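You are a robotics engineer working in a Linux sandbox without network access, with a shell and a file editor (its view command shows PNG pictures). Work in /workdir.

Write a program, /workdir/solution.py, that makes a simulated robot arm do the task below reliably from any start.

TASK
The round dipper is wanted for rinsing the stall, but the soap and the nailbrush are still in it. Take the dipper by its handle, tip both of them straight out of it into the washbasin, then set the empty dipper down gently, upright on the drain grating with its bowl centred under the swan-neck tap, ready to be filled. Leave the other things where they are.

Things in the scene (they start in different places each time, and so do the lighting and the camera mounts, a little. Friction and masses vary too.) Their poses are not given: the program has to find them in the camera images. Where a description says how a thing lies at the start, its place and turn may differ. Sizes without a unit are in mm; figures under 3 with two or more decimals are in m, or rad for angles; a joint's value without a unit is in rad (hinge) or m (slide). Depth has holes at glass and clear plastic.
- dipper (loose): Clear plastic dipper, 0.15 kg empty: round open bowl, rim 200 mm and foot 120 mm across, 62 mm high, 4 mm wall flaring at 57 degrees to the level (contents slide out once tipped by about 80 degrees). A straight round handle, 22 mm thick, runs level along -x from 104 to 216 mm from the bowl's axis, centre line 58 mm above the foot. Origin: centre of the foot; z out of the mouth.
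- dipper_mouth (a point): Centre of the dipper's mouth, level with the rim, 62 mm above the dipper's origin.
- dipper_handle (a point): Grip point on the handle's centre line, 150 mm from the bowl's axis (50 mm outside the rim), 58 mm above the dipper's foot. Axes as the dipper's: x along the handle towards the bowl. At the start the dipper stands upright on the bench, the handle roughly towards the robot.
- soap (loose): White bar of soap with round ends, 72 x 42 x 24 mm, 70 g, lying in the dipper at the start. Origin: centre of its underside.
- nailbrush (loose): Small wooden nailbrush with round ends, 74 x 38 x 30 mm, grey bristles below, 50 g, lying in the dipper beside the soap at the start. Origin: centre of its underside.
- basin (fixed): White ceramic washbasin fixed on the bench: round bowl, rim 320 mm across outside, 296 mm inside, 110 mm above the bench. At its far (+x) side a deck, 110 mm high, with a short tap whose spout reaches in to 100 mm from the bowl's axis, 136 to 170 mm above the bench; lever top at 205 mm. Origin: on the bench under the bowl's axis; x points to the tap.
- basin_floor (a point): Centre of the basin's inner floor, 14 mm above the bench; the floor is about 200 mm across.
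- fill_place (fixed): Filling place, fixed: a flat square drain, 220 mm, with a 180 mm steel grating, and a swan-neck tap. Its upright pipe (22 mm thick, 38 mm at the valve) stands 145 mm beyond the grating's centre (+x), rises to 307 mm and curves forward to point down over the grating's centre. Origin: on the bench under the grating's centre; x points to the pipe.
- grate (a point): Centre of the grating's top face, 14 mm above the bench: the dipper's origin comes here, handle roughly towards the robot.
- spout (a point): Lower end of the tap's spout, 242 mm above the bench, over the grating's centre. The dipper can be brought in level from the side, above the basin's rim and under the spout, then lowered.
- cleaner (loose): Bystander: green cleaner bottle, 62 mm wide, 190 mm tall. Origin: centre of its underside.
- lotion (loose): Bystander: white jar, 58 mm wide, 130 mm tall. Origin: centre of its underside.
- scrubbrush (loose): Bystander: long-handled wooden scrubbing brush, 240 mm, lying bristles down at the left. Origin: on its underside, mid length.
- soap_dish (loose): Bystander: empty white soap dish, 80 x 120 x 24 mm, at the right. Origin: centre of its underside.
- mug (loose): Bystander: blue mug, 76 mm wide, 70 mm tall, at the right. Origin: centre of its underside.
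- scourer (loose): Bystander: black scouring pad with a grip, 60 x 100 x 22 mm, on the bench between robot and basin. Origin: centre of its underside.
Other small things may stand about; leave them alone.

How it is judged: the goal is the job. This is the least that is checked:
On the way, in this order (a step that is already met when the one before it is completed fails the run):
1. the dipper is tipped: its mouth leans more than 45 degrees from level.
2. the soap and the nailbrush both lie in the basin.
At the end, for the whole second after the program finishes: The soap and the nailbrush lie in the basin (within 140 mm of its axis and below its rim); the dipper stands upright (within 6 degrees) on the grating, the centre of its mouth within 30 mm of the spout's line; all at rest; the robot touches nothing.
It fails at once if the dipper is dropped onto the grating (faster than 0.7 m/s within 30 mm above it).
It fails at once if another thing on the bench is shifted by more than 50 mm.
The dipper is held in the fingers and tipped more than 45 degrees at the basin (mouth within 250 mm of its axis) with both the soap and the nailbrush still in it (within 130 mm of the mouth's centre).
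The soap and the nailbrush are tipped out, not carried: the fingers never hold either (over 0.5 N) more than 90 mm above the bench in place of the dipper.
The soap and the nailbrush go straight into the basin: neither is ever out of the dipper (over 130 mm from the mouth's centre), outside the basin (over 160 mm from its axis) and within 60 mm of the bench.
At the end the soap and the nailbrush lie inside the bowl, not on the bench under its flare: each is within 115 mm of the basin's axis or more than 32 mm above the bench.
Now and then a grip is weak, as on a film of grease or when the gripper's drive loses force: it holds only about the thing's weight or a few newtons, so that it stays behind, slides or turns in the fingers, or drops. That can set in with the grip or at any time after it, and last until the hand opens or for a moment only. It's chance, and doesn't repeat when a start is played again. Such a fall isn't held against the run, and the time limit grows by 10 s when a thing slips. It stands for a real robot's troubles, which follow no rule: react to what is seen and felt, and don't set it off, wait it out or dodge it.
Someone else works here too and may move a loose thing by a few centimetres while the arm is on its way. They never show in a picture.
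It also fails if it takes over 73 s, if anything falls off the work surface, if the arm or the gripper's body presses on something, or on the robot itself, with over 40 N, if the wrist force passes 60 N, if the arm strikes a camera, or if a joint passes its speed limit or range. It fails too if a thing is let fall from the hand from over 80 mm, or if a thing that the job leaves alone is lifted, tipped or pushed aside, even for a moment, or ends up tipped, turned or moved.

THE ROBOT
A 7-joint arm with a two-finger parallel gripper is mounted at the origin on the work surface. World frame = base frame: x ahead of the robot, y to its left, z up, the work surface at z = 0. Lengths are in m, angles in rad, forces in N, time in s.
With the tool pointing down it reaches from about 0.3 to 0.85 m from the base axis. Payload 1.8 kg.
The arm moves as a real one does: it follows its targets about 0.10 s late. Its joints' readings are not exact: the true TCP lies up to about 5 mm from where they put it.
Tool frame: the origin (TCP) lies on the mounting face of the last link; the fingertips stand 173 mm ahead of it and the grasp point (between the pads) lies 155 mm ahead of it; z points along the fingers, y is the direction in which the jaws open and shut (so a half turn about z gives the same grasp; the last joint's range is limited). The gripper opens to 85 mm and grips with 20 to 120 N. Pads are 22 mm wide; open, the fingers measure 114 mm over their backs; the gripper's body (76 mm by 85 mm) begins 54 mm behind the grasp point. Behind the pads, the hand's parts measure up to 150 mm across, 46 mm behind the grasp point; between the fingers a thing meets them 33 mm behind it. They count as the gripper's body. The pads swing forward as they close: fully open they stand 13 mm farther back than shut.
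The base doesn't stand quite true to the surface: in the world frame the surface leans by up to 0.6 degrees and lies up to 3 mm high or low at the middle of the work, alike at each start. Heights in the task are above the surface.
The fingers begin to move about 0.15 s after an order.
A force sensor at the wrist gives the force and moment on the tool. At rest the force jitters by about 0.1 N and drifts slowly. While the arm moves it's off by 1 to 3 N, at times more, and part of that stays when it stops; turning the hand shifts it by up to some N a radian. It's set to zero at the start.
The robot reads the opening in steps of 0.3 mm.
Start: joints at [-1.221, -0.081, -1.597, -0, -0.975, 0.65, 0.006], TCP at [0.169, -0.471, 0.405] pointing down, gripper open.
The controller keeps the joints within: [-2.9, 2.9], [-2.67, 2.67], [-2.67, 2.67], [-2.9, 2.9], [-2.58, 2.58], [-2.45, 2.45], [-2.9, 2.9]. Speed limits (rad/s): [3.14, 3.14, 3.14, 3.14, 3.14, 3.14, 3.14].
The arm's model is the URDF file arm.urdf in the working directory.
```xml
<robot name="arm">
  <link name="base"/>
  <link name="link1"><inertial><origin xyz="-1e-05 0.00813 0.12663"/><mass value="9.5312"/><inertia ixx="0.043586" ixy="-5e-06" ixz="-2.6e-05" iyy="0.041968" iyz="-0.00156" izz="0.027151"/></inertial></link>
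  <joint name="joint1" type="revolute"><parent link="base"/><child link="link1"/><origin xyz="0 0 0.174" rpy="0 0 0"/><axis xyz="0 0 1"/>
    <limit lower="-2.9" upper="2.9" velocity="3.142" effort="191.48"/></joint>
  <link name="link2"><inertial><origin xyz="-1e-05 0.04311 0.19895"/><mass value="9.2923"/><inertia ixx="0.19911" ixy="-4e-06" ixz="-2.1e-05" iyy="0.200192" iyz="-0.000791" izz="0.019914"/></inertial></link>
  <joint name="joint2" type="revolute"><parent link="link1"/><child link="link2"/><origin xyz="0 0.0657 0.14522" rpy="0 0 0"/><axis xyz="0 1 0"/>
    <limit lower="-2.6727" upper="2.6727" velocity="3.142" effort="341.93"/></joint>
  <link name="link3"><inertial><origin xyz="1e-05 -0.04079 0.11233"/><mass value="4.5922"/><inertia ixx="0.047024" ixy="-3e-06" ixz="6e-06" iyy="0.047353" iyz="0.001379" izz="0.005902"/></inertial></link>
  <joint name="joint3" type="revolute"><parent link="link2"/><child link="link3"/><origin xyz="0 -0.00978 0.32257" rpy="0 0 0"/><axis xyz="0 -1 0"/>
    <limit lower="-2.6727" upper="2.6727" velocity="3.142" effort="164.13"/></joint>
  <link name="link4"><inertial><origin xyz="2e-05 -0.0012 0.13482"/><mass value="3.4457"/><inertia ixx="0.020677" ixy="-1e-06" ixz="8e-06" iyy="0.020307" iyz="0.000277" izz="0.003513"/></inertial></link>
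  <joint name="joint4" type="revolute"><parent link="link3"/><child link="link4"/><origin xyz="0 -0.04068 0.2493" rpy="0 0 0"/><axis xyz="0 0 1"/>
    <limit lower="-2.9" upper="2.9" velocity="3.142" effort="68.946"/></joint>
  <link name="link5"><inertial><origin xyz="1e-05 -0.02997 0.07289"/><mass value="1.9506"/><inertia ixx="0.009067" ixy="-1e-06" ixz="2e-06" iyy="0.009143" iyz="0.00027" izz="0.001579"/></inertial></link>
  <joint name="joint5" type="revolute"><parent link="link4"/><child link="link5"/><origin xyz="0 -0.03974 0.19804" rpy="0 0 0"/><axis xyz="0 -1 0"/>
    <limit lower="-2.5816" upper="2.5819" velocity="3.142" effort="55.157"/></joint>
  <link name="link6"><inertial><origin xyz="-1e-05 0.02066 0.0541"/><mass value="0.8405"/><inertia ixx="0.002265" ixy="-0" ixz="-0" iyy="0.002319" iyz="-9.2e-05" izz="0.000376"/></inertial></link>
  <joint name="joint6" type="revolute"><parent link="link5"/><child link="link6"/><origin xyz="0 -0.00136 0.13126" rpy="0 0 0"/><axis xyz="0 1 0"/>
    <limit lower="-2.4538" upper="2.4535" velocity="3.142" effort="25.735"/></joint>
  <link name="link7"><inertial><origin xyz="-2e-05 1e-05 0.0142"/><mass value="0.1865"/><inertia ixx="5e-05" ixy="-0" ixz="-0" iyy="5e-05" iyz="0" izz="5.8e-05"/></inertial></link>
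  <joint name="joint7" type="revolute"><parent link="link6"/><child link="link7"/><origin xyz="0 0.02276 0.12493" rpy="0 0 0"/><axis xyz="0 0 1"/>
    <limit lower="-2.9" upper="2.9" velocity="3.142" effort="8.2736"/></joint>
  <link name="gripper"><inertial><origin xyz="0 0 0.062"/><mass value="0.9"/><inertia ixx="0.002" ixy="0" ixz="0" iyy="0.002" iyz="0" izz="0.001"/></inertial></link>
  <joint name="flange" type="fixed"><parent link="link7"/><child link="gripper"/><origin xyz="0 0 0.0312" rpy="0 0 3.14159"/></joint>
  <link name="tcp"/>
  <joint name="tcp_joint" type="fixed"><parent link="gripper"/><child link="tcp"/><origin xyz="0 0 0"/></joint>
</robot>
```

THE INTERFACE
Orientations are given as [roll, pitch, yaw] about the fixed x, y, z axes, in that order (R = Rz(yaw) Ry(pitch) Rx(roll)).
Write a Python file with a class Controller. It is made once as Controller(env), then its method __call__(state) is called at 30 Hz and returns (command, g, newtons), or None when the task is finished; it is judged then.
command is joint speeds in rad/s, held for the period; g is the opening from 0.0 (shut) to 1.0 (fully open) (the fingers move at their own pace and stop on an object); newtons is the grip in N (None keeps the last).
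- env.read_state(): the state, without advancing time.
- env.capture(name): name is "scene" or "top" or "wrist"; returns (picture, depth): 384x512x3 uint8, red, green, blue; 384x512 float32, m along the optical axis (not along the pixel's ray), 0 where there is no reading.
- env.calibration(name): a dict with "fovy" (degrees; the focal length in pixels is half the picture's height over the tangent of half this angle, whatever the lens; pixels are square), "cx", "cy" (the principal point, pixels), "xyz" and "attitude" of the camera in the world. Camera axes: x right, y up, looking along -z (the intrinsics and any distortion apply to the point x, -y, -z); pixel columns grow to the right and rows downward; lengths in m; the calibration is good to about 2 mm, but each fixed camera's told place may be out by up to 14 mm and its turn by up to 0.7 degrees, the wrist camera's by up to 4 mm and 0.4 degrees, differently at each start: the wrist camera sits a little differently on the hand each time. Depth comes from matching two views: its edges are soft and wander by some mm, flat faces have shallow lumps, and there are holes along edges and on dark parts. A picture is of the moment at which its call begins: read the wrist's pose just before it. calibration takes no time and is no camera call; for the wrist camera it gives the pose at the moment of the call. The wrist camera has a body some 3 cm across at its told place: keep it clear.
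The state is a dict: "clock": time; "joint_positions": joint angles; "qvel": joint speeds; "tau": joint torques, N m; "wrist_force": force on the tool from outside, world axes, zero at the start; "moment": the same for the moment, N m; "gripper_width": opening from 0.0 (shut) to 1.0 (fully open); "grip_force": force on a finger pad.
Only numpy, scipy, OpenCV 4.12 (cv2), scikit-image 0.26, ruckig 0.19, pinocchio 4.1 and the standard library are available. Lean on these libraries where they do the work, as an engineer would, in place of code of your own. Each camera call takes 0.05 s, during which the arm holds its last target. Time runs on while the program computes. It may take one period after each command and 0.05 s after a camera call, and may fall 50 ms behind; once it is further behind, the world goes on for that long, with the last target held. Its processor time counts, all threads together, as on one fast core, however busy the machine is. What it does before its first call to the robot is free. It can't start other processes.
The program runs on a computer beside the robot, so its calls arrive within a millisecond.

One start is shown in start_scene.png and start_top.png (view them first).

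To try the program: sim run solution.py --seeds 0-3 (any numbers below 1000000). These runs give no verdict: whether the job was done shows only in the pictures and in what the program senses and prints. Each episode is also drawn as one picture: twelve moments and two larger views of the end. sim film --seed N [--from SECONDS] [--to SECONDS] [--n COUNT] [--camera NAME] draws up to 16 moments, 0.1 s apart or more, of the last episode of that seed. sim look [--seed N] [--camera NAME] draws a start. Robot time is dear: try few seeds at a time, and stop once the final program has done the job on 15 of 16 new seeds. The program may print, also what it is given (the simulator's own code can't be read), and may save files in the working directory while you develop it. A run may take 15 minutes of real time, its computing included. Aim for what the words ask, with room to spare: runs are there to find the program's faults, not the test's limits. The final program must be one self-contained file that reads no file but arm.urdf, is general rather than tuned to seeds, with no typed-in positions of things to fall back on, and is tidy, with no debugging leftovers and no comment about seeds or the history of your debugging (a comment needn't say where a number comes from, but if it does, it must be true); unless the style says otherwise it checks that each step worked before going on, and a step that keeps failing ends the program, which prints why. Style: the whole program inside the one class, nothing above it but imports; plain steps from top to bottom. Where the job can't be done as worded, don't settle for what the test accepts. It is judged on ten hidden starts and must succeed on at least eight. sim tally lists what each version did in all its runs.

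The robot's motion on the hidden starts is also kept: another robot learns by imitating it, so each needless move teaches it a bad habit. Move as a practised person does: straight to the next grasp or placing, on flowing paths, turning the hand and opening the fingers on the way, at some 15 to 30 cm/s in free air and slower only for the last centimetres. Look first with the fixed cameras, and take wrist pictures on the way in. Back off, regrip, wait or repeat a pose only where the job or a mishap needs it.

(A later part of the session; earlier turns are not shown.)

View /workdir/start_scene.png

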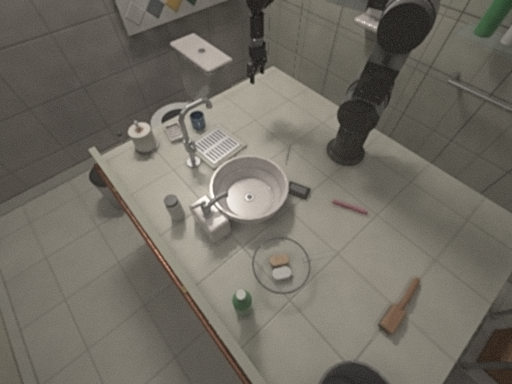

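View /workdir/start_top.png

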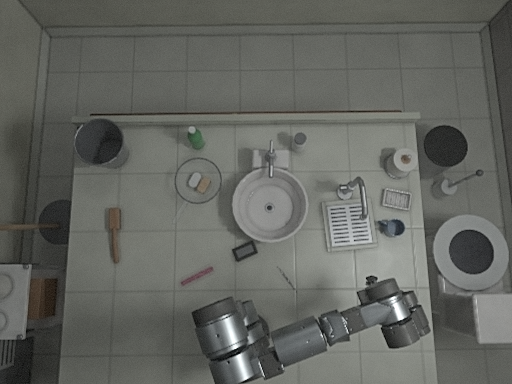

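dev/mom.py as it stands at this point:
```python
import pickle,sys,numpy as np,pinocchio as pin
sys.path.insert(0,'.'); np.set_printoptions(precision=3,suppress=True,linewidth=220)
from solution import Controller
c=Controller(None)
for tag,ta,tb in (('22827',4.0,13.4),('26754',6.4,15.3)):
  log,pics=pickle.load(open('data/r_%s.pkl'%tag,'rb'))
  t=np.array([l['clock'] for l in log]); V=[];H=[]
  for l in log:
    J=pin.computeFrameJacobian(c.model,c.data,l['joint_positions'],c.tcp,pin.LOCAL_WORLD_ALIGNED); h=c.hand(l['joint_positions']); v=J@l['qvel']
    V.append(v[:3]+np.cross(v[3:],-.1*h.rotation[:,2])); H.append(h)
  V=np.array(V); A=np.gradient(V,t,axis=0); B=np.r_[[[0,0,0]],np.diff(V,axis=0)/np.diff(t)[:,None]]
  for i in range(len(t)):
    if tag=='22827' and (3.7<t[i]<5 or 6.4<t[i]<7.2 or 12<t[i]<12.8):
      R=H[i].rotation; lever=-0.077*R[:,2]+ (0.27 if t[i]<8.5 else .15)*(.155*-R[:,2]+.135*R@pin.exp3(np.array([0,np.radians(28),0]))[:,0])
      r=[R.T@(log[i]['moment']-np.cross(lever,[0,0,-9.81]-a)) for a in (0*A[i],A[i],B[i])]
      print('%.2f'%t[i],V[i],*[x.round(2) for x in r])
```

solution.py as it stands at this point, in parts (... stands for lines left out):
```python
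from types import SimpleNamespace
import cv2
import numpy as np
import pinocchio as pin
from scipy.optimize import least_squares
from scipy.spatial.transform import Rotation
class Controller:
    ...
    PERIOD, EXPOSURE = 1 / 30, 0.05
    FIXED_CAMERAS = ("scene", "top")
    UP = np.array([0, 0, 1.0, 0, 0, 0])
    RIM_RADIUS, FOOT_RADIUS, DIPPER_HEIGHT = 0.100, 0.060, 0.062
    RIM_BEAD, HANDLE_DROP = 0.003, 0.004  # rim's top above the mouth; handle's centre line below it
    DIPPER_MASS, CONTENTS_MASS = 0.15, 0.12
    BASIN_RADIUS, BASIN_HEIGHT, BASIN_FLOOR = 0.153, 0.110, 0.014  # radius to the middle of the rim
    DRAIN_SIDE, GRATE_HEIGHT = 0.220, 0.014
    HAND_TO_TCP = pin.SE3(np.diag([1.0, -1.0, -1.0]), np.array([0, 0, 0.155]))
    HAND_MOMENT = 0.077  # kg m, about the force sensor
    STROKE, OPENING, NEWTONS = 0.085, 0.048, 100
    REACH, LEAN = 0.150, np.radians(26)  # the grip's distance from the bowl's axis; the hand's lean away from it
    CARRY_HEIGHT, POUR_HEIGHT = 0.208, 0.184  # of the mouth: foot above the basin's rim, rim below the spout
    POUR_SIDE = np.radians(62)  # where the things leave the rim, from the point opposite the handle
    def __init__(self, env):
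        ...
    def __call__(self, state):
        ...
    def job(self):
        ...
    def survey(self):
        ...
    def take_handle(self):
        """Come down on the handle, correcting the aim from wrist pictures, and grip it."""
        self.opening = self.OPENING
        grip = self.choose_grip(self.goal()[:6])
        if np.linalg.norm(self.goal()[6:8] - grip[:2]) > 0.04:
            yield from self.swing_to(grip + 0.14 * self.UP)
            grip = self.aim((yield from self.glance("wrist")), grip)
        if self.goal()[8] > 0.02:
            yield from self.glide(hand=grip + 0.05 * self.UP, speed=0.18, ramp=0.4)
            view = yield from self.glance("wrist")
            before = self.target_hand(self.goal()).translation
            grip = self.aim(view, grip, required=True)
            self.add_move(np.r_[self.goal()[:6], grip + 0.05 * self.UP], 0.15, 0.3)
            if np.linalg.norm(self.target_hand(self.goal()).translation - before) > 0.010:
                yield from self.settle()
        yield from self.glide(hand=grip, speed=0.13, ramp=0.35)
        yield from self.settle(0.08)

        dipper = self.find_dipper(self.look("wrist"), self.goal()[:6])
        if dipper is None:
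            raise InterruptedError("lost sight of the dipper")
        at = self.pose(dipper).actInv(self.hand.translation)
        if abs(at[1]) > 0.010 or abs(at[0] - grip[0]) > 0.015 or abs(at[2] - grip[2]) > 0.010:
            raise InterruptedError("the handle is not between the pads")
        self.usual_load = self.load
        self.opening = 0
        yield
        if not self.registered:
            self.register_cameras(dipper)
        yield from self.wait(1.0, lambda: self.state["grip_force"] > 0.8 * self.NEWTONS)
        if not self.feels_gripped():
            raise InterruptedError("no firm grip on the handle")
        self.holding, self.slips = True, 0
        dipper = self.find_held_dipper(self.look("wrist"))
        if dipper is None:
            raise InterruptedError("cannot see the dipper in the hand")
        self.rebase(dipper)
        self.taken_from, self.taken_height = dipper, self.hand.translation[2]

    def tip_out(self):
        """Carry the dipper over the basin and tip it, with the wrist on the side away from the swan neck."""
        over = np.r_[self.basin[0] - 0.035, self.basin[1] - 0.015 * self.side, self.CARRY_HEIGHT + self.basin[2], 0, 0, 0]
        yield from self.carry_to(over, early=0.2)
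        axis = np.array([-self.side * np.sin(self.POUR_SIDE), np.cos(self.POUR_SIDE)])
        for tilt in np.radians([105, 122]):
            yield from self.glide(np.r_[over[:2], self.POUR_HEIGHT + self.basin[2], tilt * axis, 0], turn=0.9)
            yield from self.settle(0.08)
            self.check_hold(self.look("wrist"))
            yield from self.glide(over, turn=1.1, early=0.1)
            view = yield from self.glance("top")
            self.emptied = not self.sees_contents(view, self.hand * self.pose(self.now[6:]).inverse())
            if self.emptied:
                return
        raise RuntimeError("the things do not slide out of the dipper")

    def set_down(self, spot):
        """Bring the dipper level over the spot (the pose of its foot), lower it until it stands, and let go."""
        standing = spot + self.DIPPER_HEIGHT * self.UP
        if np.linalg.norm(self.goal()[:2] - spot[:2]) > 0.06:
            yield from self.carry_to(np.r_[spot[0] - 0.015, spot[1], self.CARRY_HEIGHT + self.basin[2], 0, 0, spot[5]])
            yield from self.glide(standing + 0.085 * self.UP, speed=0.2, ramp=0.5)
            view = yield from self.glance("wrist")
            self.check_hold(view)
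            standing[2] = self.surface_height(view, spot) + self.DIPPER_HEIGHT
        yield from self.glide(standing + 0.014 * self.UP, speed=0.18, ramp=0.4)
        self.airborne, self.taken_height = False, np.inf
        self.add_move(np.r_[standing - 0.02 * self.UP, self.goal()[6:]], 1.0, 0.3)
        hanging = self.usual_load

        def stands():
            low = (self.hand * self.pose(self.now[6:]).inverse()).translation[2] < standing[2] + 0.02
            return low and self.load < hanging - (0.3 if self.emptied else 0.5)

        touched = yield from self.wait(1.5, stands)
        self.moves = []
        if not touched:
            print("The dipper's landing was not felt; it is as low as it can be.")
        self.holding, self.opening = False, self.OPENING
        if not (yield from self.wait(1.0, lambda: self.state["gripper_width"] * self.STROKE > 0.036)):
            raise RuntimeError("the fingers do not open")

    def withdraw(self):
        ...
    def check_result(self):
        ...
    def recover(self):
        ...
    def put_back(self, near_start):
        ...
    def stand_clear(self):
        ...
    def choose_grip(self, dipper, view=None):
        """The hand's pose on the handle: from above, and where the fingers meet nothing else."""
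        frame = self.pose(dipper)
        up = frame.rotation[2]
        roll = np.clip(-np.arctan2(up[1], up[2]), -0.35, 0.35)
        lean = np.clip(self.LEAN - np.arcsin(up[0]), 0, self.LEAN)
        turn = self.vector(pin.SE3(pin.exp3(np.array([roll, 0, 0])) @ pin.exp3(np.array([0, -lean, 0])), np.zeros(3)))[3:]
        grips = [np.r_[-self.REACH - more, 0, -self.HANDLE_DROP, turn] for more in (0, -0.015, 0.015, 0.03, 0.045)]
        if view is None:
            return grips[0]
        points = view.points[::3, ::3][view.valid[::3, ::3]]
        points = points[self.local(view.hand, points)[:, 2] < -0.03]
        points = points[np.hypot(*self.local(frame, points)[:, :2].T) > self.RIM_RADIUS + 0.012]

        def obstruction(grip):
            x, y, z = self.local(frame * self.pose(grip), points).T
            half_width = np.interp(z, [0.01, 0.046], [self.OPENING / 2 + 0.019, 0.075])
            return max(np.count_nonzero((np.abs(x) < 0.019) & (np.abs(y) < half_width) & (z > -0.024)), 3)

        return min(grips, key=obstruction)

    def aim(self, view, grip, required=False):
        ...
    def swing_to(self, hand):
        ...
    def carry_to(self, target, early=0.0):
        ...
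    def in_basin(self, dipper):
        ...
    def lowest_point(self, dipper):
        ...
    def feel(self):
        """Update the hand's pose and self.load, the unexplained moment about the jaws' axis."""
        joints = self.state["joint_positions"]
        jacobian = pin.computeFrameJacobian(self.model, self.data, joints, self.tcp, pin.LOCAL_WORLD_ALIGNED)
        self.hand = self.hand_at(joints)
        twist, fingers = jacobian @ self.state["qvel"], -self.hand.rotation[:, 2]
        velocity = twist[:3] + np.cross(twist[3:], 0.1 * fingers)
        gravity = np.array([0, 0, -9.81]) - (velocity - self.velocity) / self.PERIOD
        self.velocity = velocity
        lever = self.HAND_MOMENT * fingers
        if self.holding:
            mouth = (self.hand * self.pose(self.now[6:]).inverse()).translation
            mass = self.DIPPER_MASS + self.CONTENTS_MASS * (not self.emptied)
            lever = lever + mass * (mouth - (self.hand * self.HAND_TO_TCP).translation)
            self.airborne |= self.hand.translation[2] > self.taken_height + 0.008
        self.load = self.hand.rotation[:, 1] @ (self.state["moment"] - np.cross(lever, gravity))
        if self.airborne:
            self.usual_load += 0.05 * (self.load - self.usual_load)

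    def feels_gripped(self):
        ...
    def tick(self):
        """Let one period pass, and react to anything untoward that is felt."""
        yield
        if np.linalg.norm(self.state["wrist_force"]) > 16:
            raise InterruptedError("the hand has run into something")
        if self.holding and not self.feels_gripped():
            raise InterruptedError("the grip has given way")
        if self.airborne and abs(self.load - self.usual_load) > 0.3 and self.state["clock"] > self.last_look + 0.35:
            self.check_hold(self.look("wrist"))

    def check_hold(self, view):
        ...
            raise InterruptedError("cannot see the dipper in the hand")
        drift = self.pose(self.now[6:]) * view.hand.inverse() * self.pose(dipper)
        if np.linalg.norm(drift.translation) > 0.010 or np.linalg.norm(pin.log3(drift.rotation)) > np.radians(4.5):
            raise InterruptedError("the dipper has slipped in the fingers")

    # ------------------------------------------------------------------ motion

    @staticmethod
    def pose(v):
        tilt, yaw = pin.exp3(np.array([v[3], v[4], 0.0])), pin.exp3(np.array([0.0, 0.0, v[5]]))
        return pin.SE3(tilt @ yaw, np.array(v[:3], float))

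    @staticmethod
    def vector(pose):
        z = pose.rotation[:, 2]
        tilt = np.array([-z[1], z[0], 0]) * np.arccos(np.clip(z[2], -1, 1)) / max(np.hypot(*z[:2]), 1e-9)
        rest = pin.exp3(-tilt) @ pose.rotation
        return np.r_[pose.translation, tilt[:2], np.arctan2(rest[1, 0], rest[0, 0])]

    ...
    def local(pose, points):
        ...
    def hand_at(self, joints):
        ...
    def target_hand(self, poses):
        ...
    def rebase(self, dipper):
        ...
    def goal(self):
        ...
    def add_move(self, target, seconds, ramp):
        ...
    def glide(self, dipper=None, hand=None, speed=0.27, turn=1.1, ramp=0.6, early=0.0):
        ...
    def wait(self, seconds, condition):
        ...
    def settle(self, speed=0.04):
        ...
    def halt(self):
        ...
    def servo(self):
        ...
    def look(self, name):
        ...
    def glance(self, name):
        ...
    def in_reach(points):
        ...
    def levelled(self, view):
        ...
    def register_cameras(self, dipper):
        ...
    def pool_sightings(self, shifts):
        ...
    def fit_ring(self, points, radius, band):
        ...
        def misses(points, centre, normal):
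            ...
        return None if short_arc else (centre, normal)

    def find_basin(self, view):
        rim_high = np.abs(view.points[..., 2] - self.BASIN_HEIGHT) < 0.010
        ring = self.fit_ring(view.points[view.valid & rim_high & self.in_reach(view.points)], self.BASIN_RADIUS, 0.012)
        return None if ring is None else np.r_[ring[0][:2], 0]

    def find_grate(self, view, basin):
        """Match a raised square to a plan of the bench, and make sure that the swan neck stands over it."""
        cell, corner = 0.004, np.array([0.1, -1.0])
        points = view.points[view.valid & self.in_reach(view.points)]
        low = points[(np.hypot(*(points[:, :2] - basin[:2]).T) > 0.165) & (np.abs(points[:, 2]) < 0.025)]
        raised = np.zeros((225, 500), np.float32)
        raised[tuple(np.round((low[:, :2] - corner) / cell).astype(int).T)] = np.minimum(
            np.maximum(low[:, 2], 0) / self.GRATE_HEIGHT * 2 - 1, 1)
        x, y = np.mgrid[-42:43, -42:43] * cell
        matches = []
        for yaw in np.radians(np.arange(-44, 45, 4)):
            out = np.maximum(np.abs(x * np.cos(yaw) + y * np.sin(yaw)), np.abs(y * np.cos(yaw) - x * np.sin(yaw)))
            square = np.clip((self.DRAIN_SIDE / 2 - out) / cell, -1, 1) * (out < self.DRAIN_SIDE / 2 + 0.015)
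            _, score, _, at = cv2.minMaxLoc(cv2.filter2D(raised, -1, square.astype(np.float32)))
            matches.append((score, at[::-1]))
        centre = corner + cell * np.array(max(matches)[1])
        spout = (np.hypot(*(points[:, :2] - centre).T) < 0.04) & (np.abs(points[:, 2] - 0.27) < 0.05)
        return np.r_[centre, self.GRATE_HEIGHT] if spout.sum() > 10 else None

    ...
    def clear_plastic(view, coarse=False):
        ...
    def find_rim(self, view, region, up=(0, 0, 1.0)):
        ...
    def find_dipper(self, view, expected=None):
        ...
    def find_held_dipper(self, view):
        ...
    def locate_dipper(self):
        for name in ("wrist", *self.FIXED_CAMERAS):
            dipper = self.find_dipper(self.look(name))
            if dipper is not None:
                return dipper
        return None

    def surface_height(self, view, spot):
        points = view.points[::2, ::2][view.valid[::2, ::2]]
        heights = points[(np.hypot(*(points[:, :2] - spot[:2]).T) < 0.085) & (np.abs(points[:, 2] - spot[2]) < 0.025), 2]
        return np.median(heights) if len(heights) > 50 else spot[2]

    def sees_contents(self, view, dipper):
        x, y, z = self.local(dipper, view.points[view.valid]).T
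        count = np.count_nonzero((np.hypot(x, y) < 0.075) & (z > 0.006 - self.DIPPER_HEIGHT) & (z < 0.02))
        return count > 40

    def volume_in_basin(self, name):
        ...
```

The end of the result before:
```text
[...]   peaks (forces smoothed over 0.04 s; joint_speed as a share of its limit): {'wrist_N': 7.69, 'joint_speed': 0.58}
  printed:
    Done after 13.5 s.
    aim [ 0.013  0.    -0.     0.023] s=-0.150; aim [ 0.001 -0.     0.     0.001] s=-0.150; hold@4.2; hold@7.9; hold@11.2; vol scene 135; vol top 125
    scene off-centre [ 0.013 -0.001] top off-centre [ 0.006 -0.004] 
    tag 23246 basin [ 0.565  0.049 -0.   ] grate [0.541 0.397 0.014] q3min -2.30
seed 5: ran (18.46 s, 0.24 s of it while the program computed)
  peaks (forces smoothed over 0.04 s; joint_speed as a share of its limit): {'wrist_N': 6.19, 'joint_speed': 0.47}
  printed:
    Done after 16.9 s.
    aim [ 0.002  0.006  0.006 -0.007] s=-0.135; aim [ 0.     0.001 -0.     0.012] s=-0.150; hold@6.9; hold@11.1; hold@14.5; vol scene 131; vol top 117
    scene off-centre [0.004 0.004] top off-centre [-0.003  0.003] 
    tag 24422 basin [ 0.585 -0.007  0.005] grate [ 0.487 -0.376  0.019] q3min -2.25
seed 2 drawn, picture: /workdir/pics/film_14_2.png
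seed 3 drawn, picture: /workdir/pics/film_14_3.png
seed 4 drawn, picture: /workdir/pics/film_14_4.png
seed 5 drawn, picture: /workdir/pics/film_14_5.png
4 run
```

```bash
cd /workdir; cat > dev/plot.py <<'E'
import pickle,sys,cv2,numpy as np,pinocchio as pin
sys.path.insert(0,'.')
from solution import Controller
c=Controller(None); rows=[]
for tag in sys.argv[1:]:
  log,pics=pickle.load(open('data/r_%s.pkl'%tag,'rb')); t=np.array([l['clock'] for l in log]); sc=1800/t[-1]
  H=[c.hand_at(l['joint_positions']).translation.copy() for l in log]; sp=np.r_[0,np.linalg.norm(np.diff(H,axis=0),axis=1)/np.diff(t)]
  def panel(Y,lo,hi,name):
    im=np.full((170,1800,3),255,np.uint8); Y=np.array(Y,float).reshape(len(t),-1)
    for s in range(int(t[-1])+1): cv2.line(im,(int(s*sc),0),(int(s*sc),170),(225,)*3); cv2.putText(im,str(s),(int(s*sc),165),0,.4,(0,0,0))
    for p in pics: cv2.line(im,(int(p[1]['clock']*sc),0),(int(p[1]['clock']*sc),15),(0,0,255),2)
    z=int(170*hi/(hi-lo)); cv2.line(im,(0,z),(1800,z),(200,)*3); cv2.line(im,(0,0),(1800,0),(0,)*3)
    for k in range(Y.shape[1]): cv2.polylines(im,[np.c_[t*sc,170*(hi-Y[:,k])/(hi-lo)].astype(np.int32)],False,[(200,0,0),(0,150,0),(0,0,220),(0,160,200),(200,0,200),(150,150,0),(0,0,0)][k],1,cv2.LINE_AA)
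    cv2.putText(im,'%s %s [%g,%g]'%(tag,name,lo,hi),(5,30),0,.5,(0,0,0)); rows.append(im)
  panel(np.c_[sp,np.array(H)[:,2],[l['gripper_width']*.085*4 for l in log]],0,.4,'speed,z,width'); panel([l['qvel'] for l in log],-2.2,2.2,'qvel'); panel([[l['load'],l['usual'],l['grip_force']/120] for l in log],-1,1,'load')
cv2.imwrite('dev/b.png',np.vstack(rows))
E
python3 dev/plot.py 25967 24422 24652
```

View /workdir/dev/b.png

View /workdir/pics/film_14_4.png

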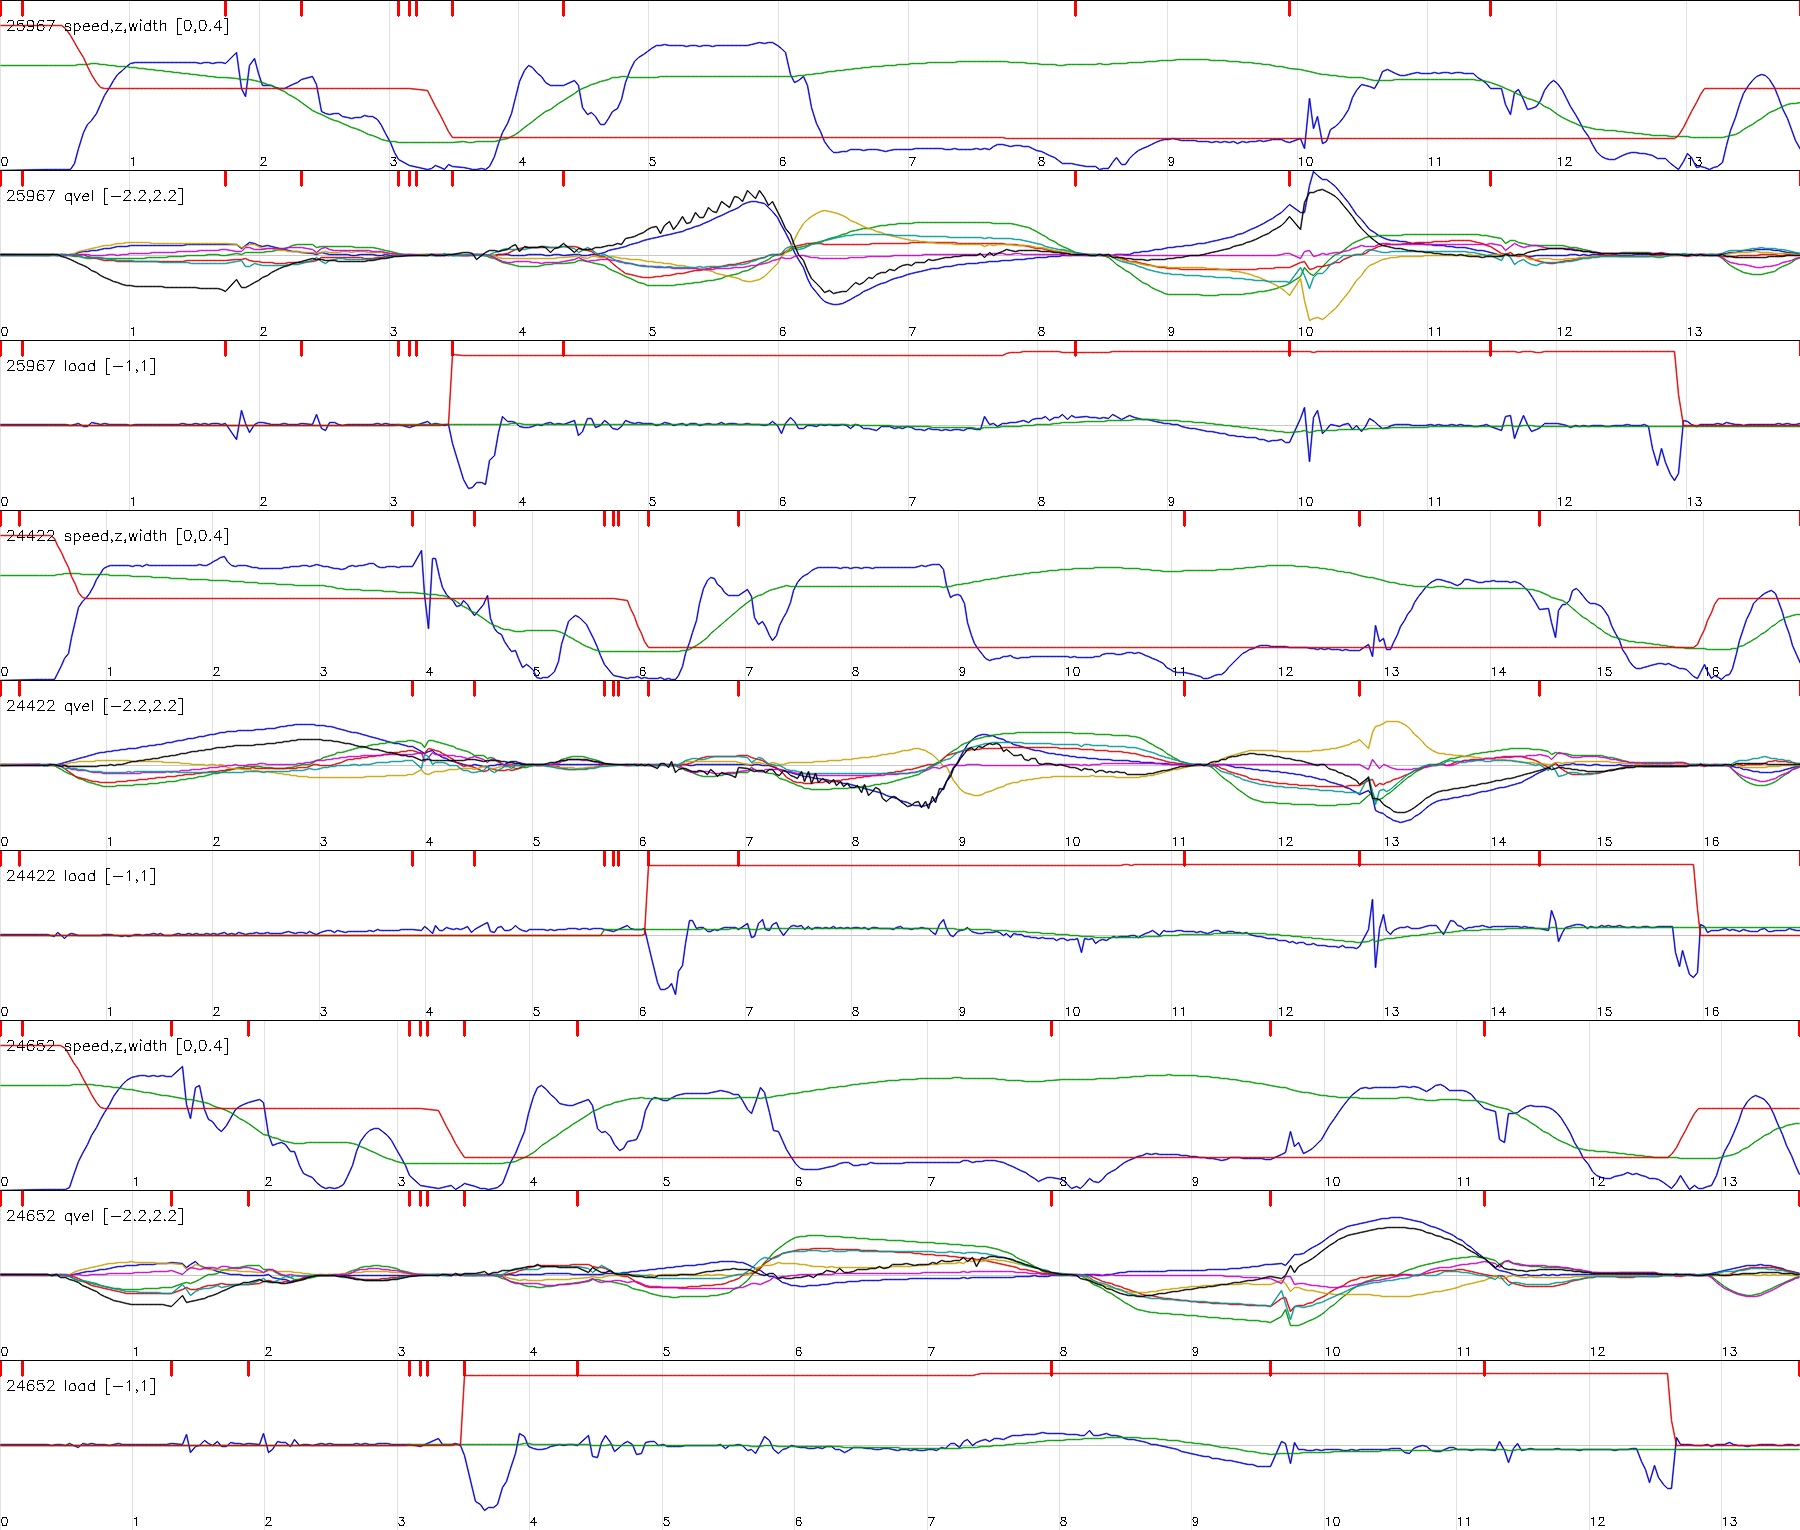

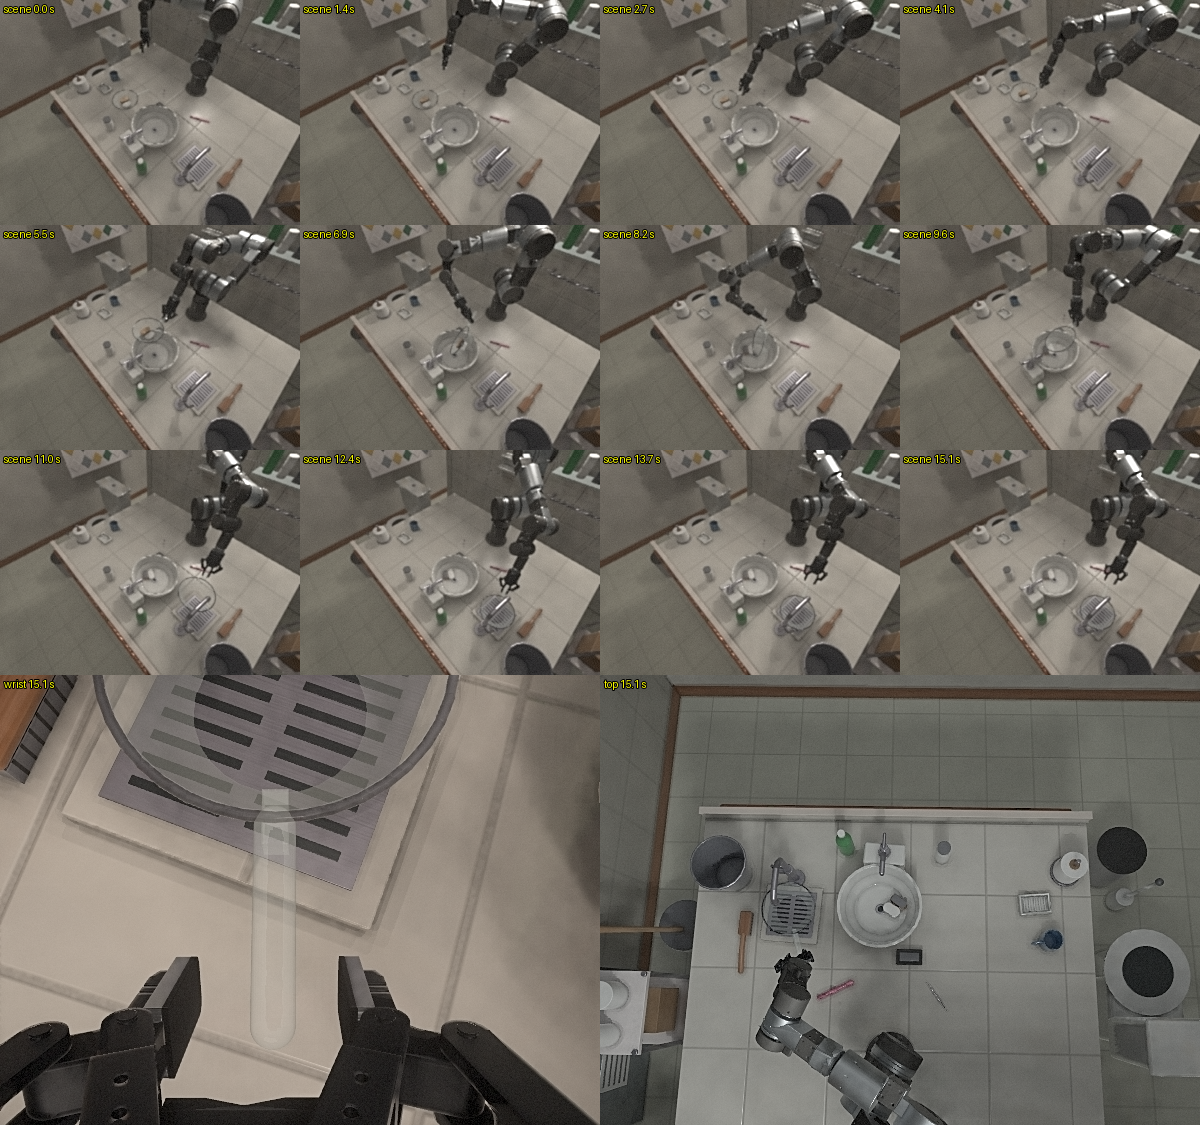

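```bash
cd /workdir; python3 - <<'E'
s=open('solution.py').read()
def rep(a,b):
    global s
    assert s.count(a)==1,a
    s=s.replace(a,b)
rep("""        points = view.points[::3, ::3][view.valid[::3, ::3]]
        points = points[self.local(view.hand, points)[:, 2] < -0.03]
""","""        points, valid = view.points[::3, ::3], view.valid[::3, ::3]
        fingers = valid & (self.local(view.hand, points)[..., 2] > -0.03)
        points = points[valid & (cv2.dilate(fingers.astype(np.uint8), np.ones((7, 7), np.uint8)) == 0)]
""")
rep("""        over = np.r_[self.basin[0] - 0.035, self.basin[1] - 0.015 * self.side, self.CARRY_HEIGHT + self.basin[2], 0, 0, 0]
""","""        over = np.r_[self.basin + [-0.035, -0.015 * self.side, self.CARRY_HEIGHT], 0, 0, -0.25 * self.side]
""")
rep("""            self.check_hold(self.look("wrist"))
            yield from self.glide(over, turn=1.1, early=0.1)
""","""            self.check_hold(self.look("wrist"))
            self.mass = self.DIPPER_MASS
            yield from self.glide(over, turn=1.0)
""")
rep("""                return
        raise RuntimeError("the things do""","""                return
            self.mass += self.CONTENTS_MASS
        raise RuntimeError("the things do""")
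rep("""            mass = self.DIPPER_MASS + self.CONTENTS_MASS * (not self.emptied)
            lever = lever + mass *""","""            lever = lever + self.mass *""")
rep("""        self.holding, self.slips = True, 0
""","""        self.holding, self.slips = True, 0
        self.mass = self.DIPPER_MASS + self.CONTENTS_MASS * (not self.emptied)
""")
rep("abs(self.load - self.usual_load) > 0.3","abs(self.load - self.usual_load) > 0.24")
a=s.index("    def find_grate"); b=s.index("    @staticmethod\n    def clear_plastic")
s=s[:a]+'''    def match_drain(self, points, bench, yaws):
        """Centre and yaw of the square that best fits the points raised above the bench."""
        cell = 0.004
        points = points[np.abs(points[:, 2] - bench) < 0.025]
        corner = points[:, :2].min(axis=0) - self.DRAIN_SIDE / 2
        cells = np.round((points[:, :2] - corner) / cell).astype(int)
        plan = np.zeros(cells.max(axis=0) + 30, np.float32)
        plan[tuple(cells.T)] = np.clip((points[:, 2] - bench) / self.GRATE_HEIGHT * 2 - 1, -1, 1)
        x, y = np.mgrid[-46:47, -46:47] * cell
        matches = []
        for yaw in yaws:
            out = np.maximum(np.abs(x * np.cos(yaw) + y * np.sin(yaw)), np.abs(y * np.cos(yaw) - x * np.sin(yaw)))
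            square = np.clip((self.DRAIN_SIDE / 2 - out) / cell, -1, 1) * (out < self.DRAIN_SIDE / 2 + 0.02)
            scores = cv2.filter2D(plan, -1, square.astype(np.float32), borderType=cv2.BORDER_CONSTANT)
            _, score, _, at = cv2.minMaxLoc(scores)
            matches.append((score, at[::-1], yaw))
        _, at, yaw = max(matches)
        return corner + cell * np.array(at), yaw

    def find_grate(self, view, basin):
        """The grating's centre in a fixed camera's picture, if the swan neck stands over it."""
        points = view.points[view.valid & self.in_reach(view.points)]
        points = points[np.hypot(*(points[:, :2] - basin[:2]).T) > 0.165]
        centre, self.drain_yaw = self.match_drain(points, 0, np.radians(np.arange(-44, 45, 4)))
        spout = (np.hypot(*(points[:, :2] - centre).T) < 0.04) & (np.abs(points[:, 2] - 0.27) < 0.05)
        return np.r_[centre, self.GRATE_HEIGHT] if spout.sum() > 10 else None

    def refine_grate(self, view):
        """Take the grating's height and centre from a wrist picture, if it shows enough of the drain."""
        points = view.points[::2, ::2][view.valid[::2, ::2]]
        points = points[np.abs(points[:, 2] - self.grate[2]) < 0.035]
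        distance = np.hypot(*(points[:, :2] - self.grate[:2]).T)
        if np.count_nonzero(distance < 0.09) < 100:
            return
        self.grate[2] = np.median(points[distance < 0.09, 2])
        yaws = self.drain_yaw + np.radians([-4, -2, 0, 2, 4])
        centre, _ = self.match_drain(points[distance < 0.2], self.grate[2] - self.GRATE_HEIGHT, yaws)
        if np.linalg.norm(centre - self.grate[:2]) < 0.025:
            self.grate[:2] = centre

'''+s[b:]
a=s.index("    def surface_height"); b=s.index("    def sees_contents"); s=s[:a]+s[b:]
rep("""            standing[2] = self.surface_height(view, spot) + self.DIPPER_HEIGHT
""","""            if spot is self.grate:
                self.refine_grate(view)
                standing = self.grate + self.DIPPER_HEIGHT * self.UP
""")
open('solution.py','w').write(s)
E
cat > dev/off2.py <<'E'
import pickle,glob,numpy as np,sys,time,cv2
sys.path.insert(0,'.'); np.set_printoptions(precision=3,suppress=True,linewidth=200)
from solution import Controller
class E:
    def read_state(s): return s.p[1]
    def calibration(s,n): return s.p[2]
    def capture(s,n): return s.p[3:]
ims=[]
for tag in sys.argv[1:]:
    log,pics=pickle.load(open('data/r_%s.pkl'%tag,'rb')); e=E(); c=Controller(e)
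    e.p=pics[0]; v=c.levelled(c.look('scene')); c.find_grate(v,c.find_basin(v))
    W=[p for p in pics if p[0]=='wrist']; g=log[-1]['p'][:6]-[0,0,.062,0,0,0]
    for p in W[-2:]:
        e.p=p; c.grate=g.copy(); t=time.process_time(); v=c.look('wrist'); c.refine_grate(v); t=time.process_time()-t; d=c.find_dipper(v)
        print(tag,c.grate[:3]-g[:3],d[:3]-c.grate[:3],round(t,3)); ims.append(p[3][...,::-1]*(p[4]>0)[...,None])
    for p in W[:2]:
        e.p=p; v=c.look('wrist'); t=time.process_time(); d=c.find_dipper(v); print('   s',c.choose_grip(d,v)[0],time.process_time()-t)
cv2.imwrite('dev/a.png',np.vstack([np.hstack(ims[0::2]),np.hstack(ims[1::2])]))
E
python3 dev/off2.py 24652 25967 23246 24422; python3 dev/off2.py 22827 26754 >/dev/null;python3 dev/off2.py 24652 25967 23246 24422 >/dev/null; python3 dev/off2.py 22827 | tail -2; python3 dev/off2.py 24652 25967 23246 24422 >/dev/null
```

View /workdir/dev/a.png

```text
24652 [-0.001  0.006  0.01 ] [-0.012 -0.038  0.184] 0.015
24652 [-0.002  0.006  0.009] [ 0.006 -0.005  0.061] 0.014
   s -0.15 0.013584779999999963
   s -0.15 0.01465992100000002
25967 [-0.002  0.006  0.012] [-0.014 -0.042  0.183] 0.013
25967 [-0.001  0.006  0.012] [ 0.007 -0.003  0.06 ] 0.014
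   s -0.15 0.01426104100000014
   s -0.15 0.014890162000000151
23246 [-0.005  0.006  0.011] [-0.009 -0.035  0.183] 0.014
23246 [-0.005  0.006  0.011] [ 0.01  -0.003  0.06 ] 0.013
   s -0.15 0.013846671000000033
   s -0.15 0.013598969999999877
24422 [ 0.004 -0.006  0.011] [-0.014  0.033  0.189] 0.013
24422 [ 0.003 -0.003  0.011] [ 0.001 -0.001  0.06 ] 0.013
   s -0.15 0.01380360100000022
   s -0.15 0.014274600999999887
   s -0.15 0.012383519999999981
   s -0.15 0.012445830000000102
```

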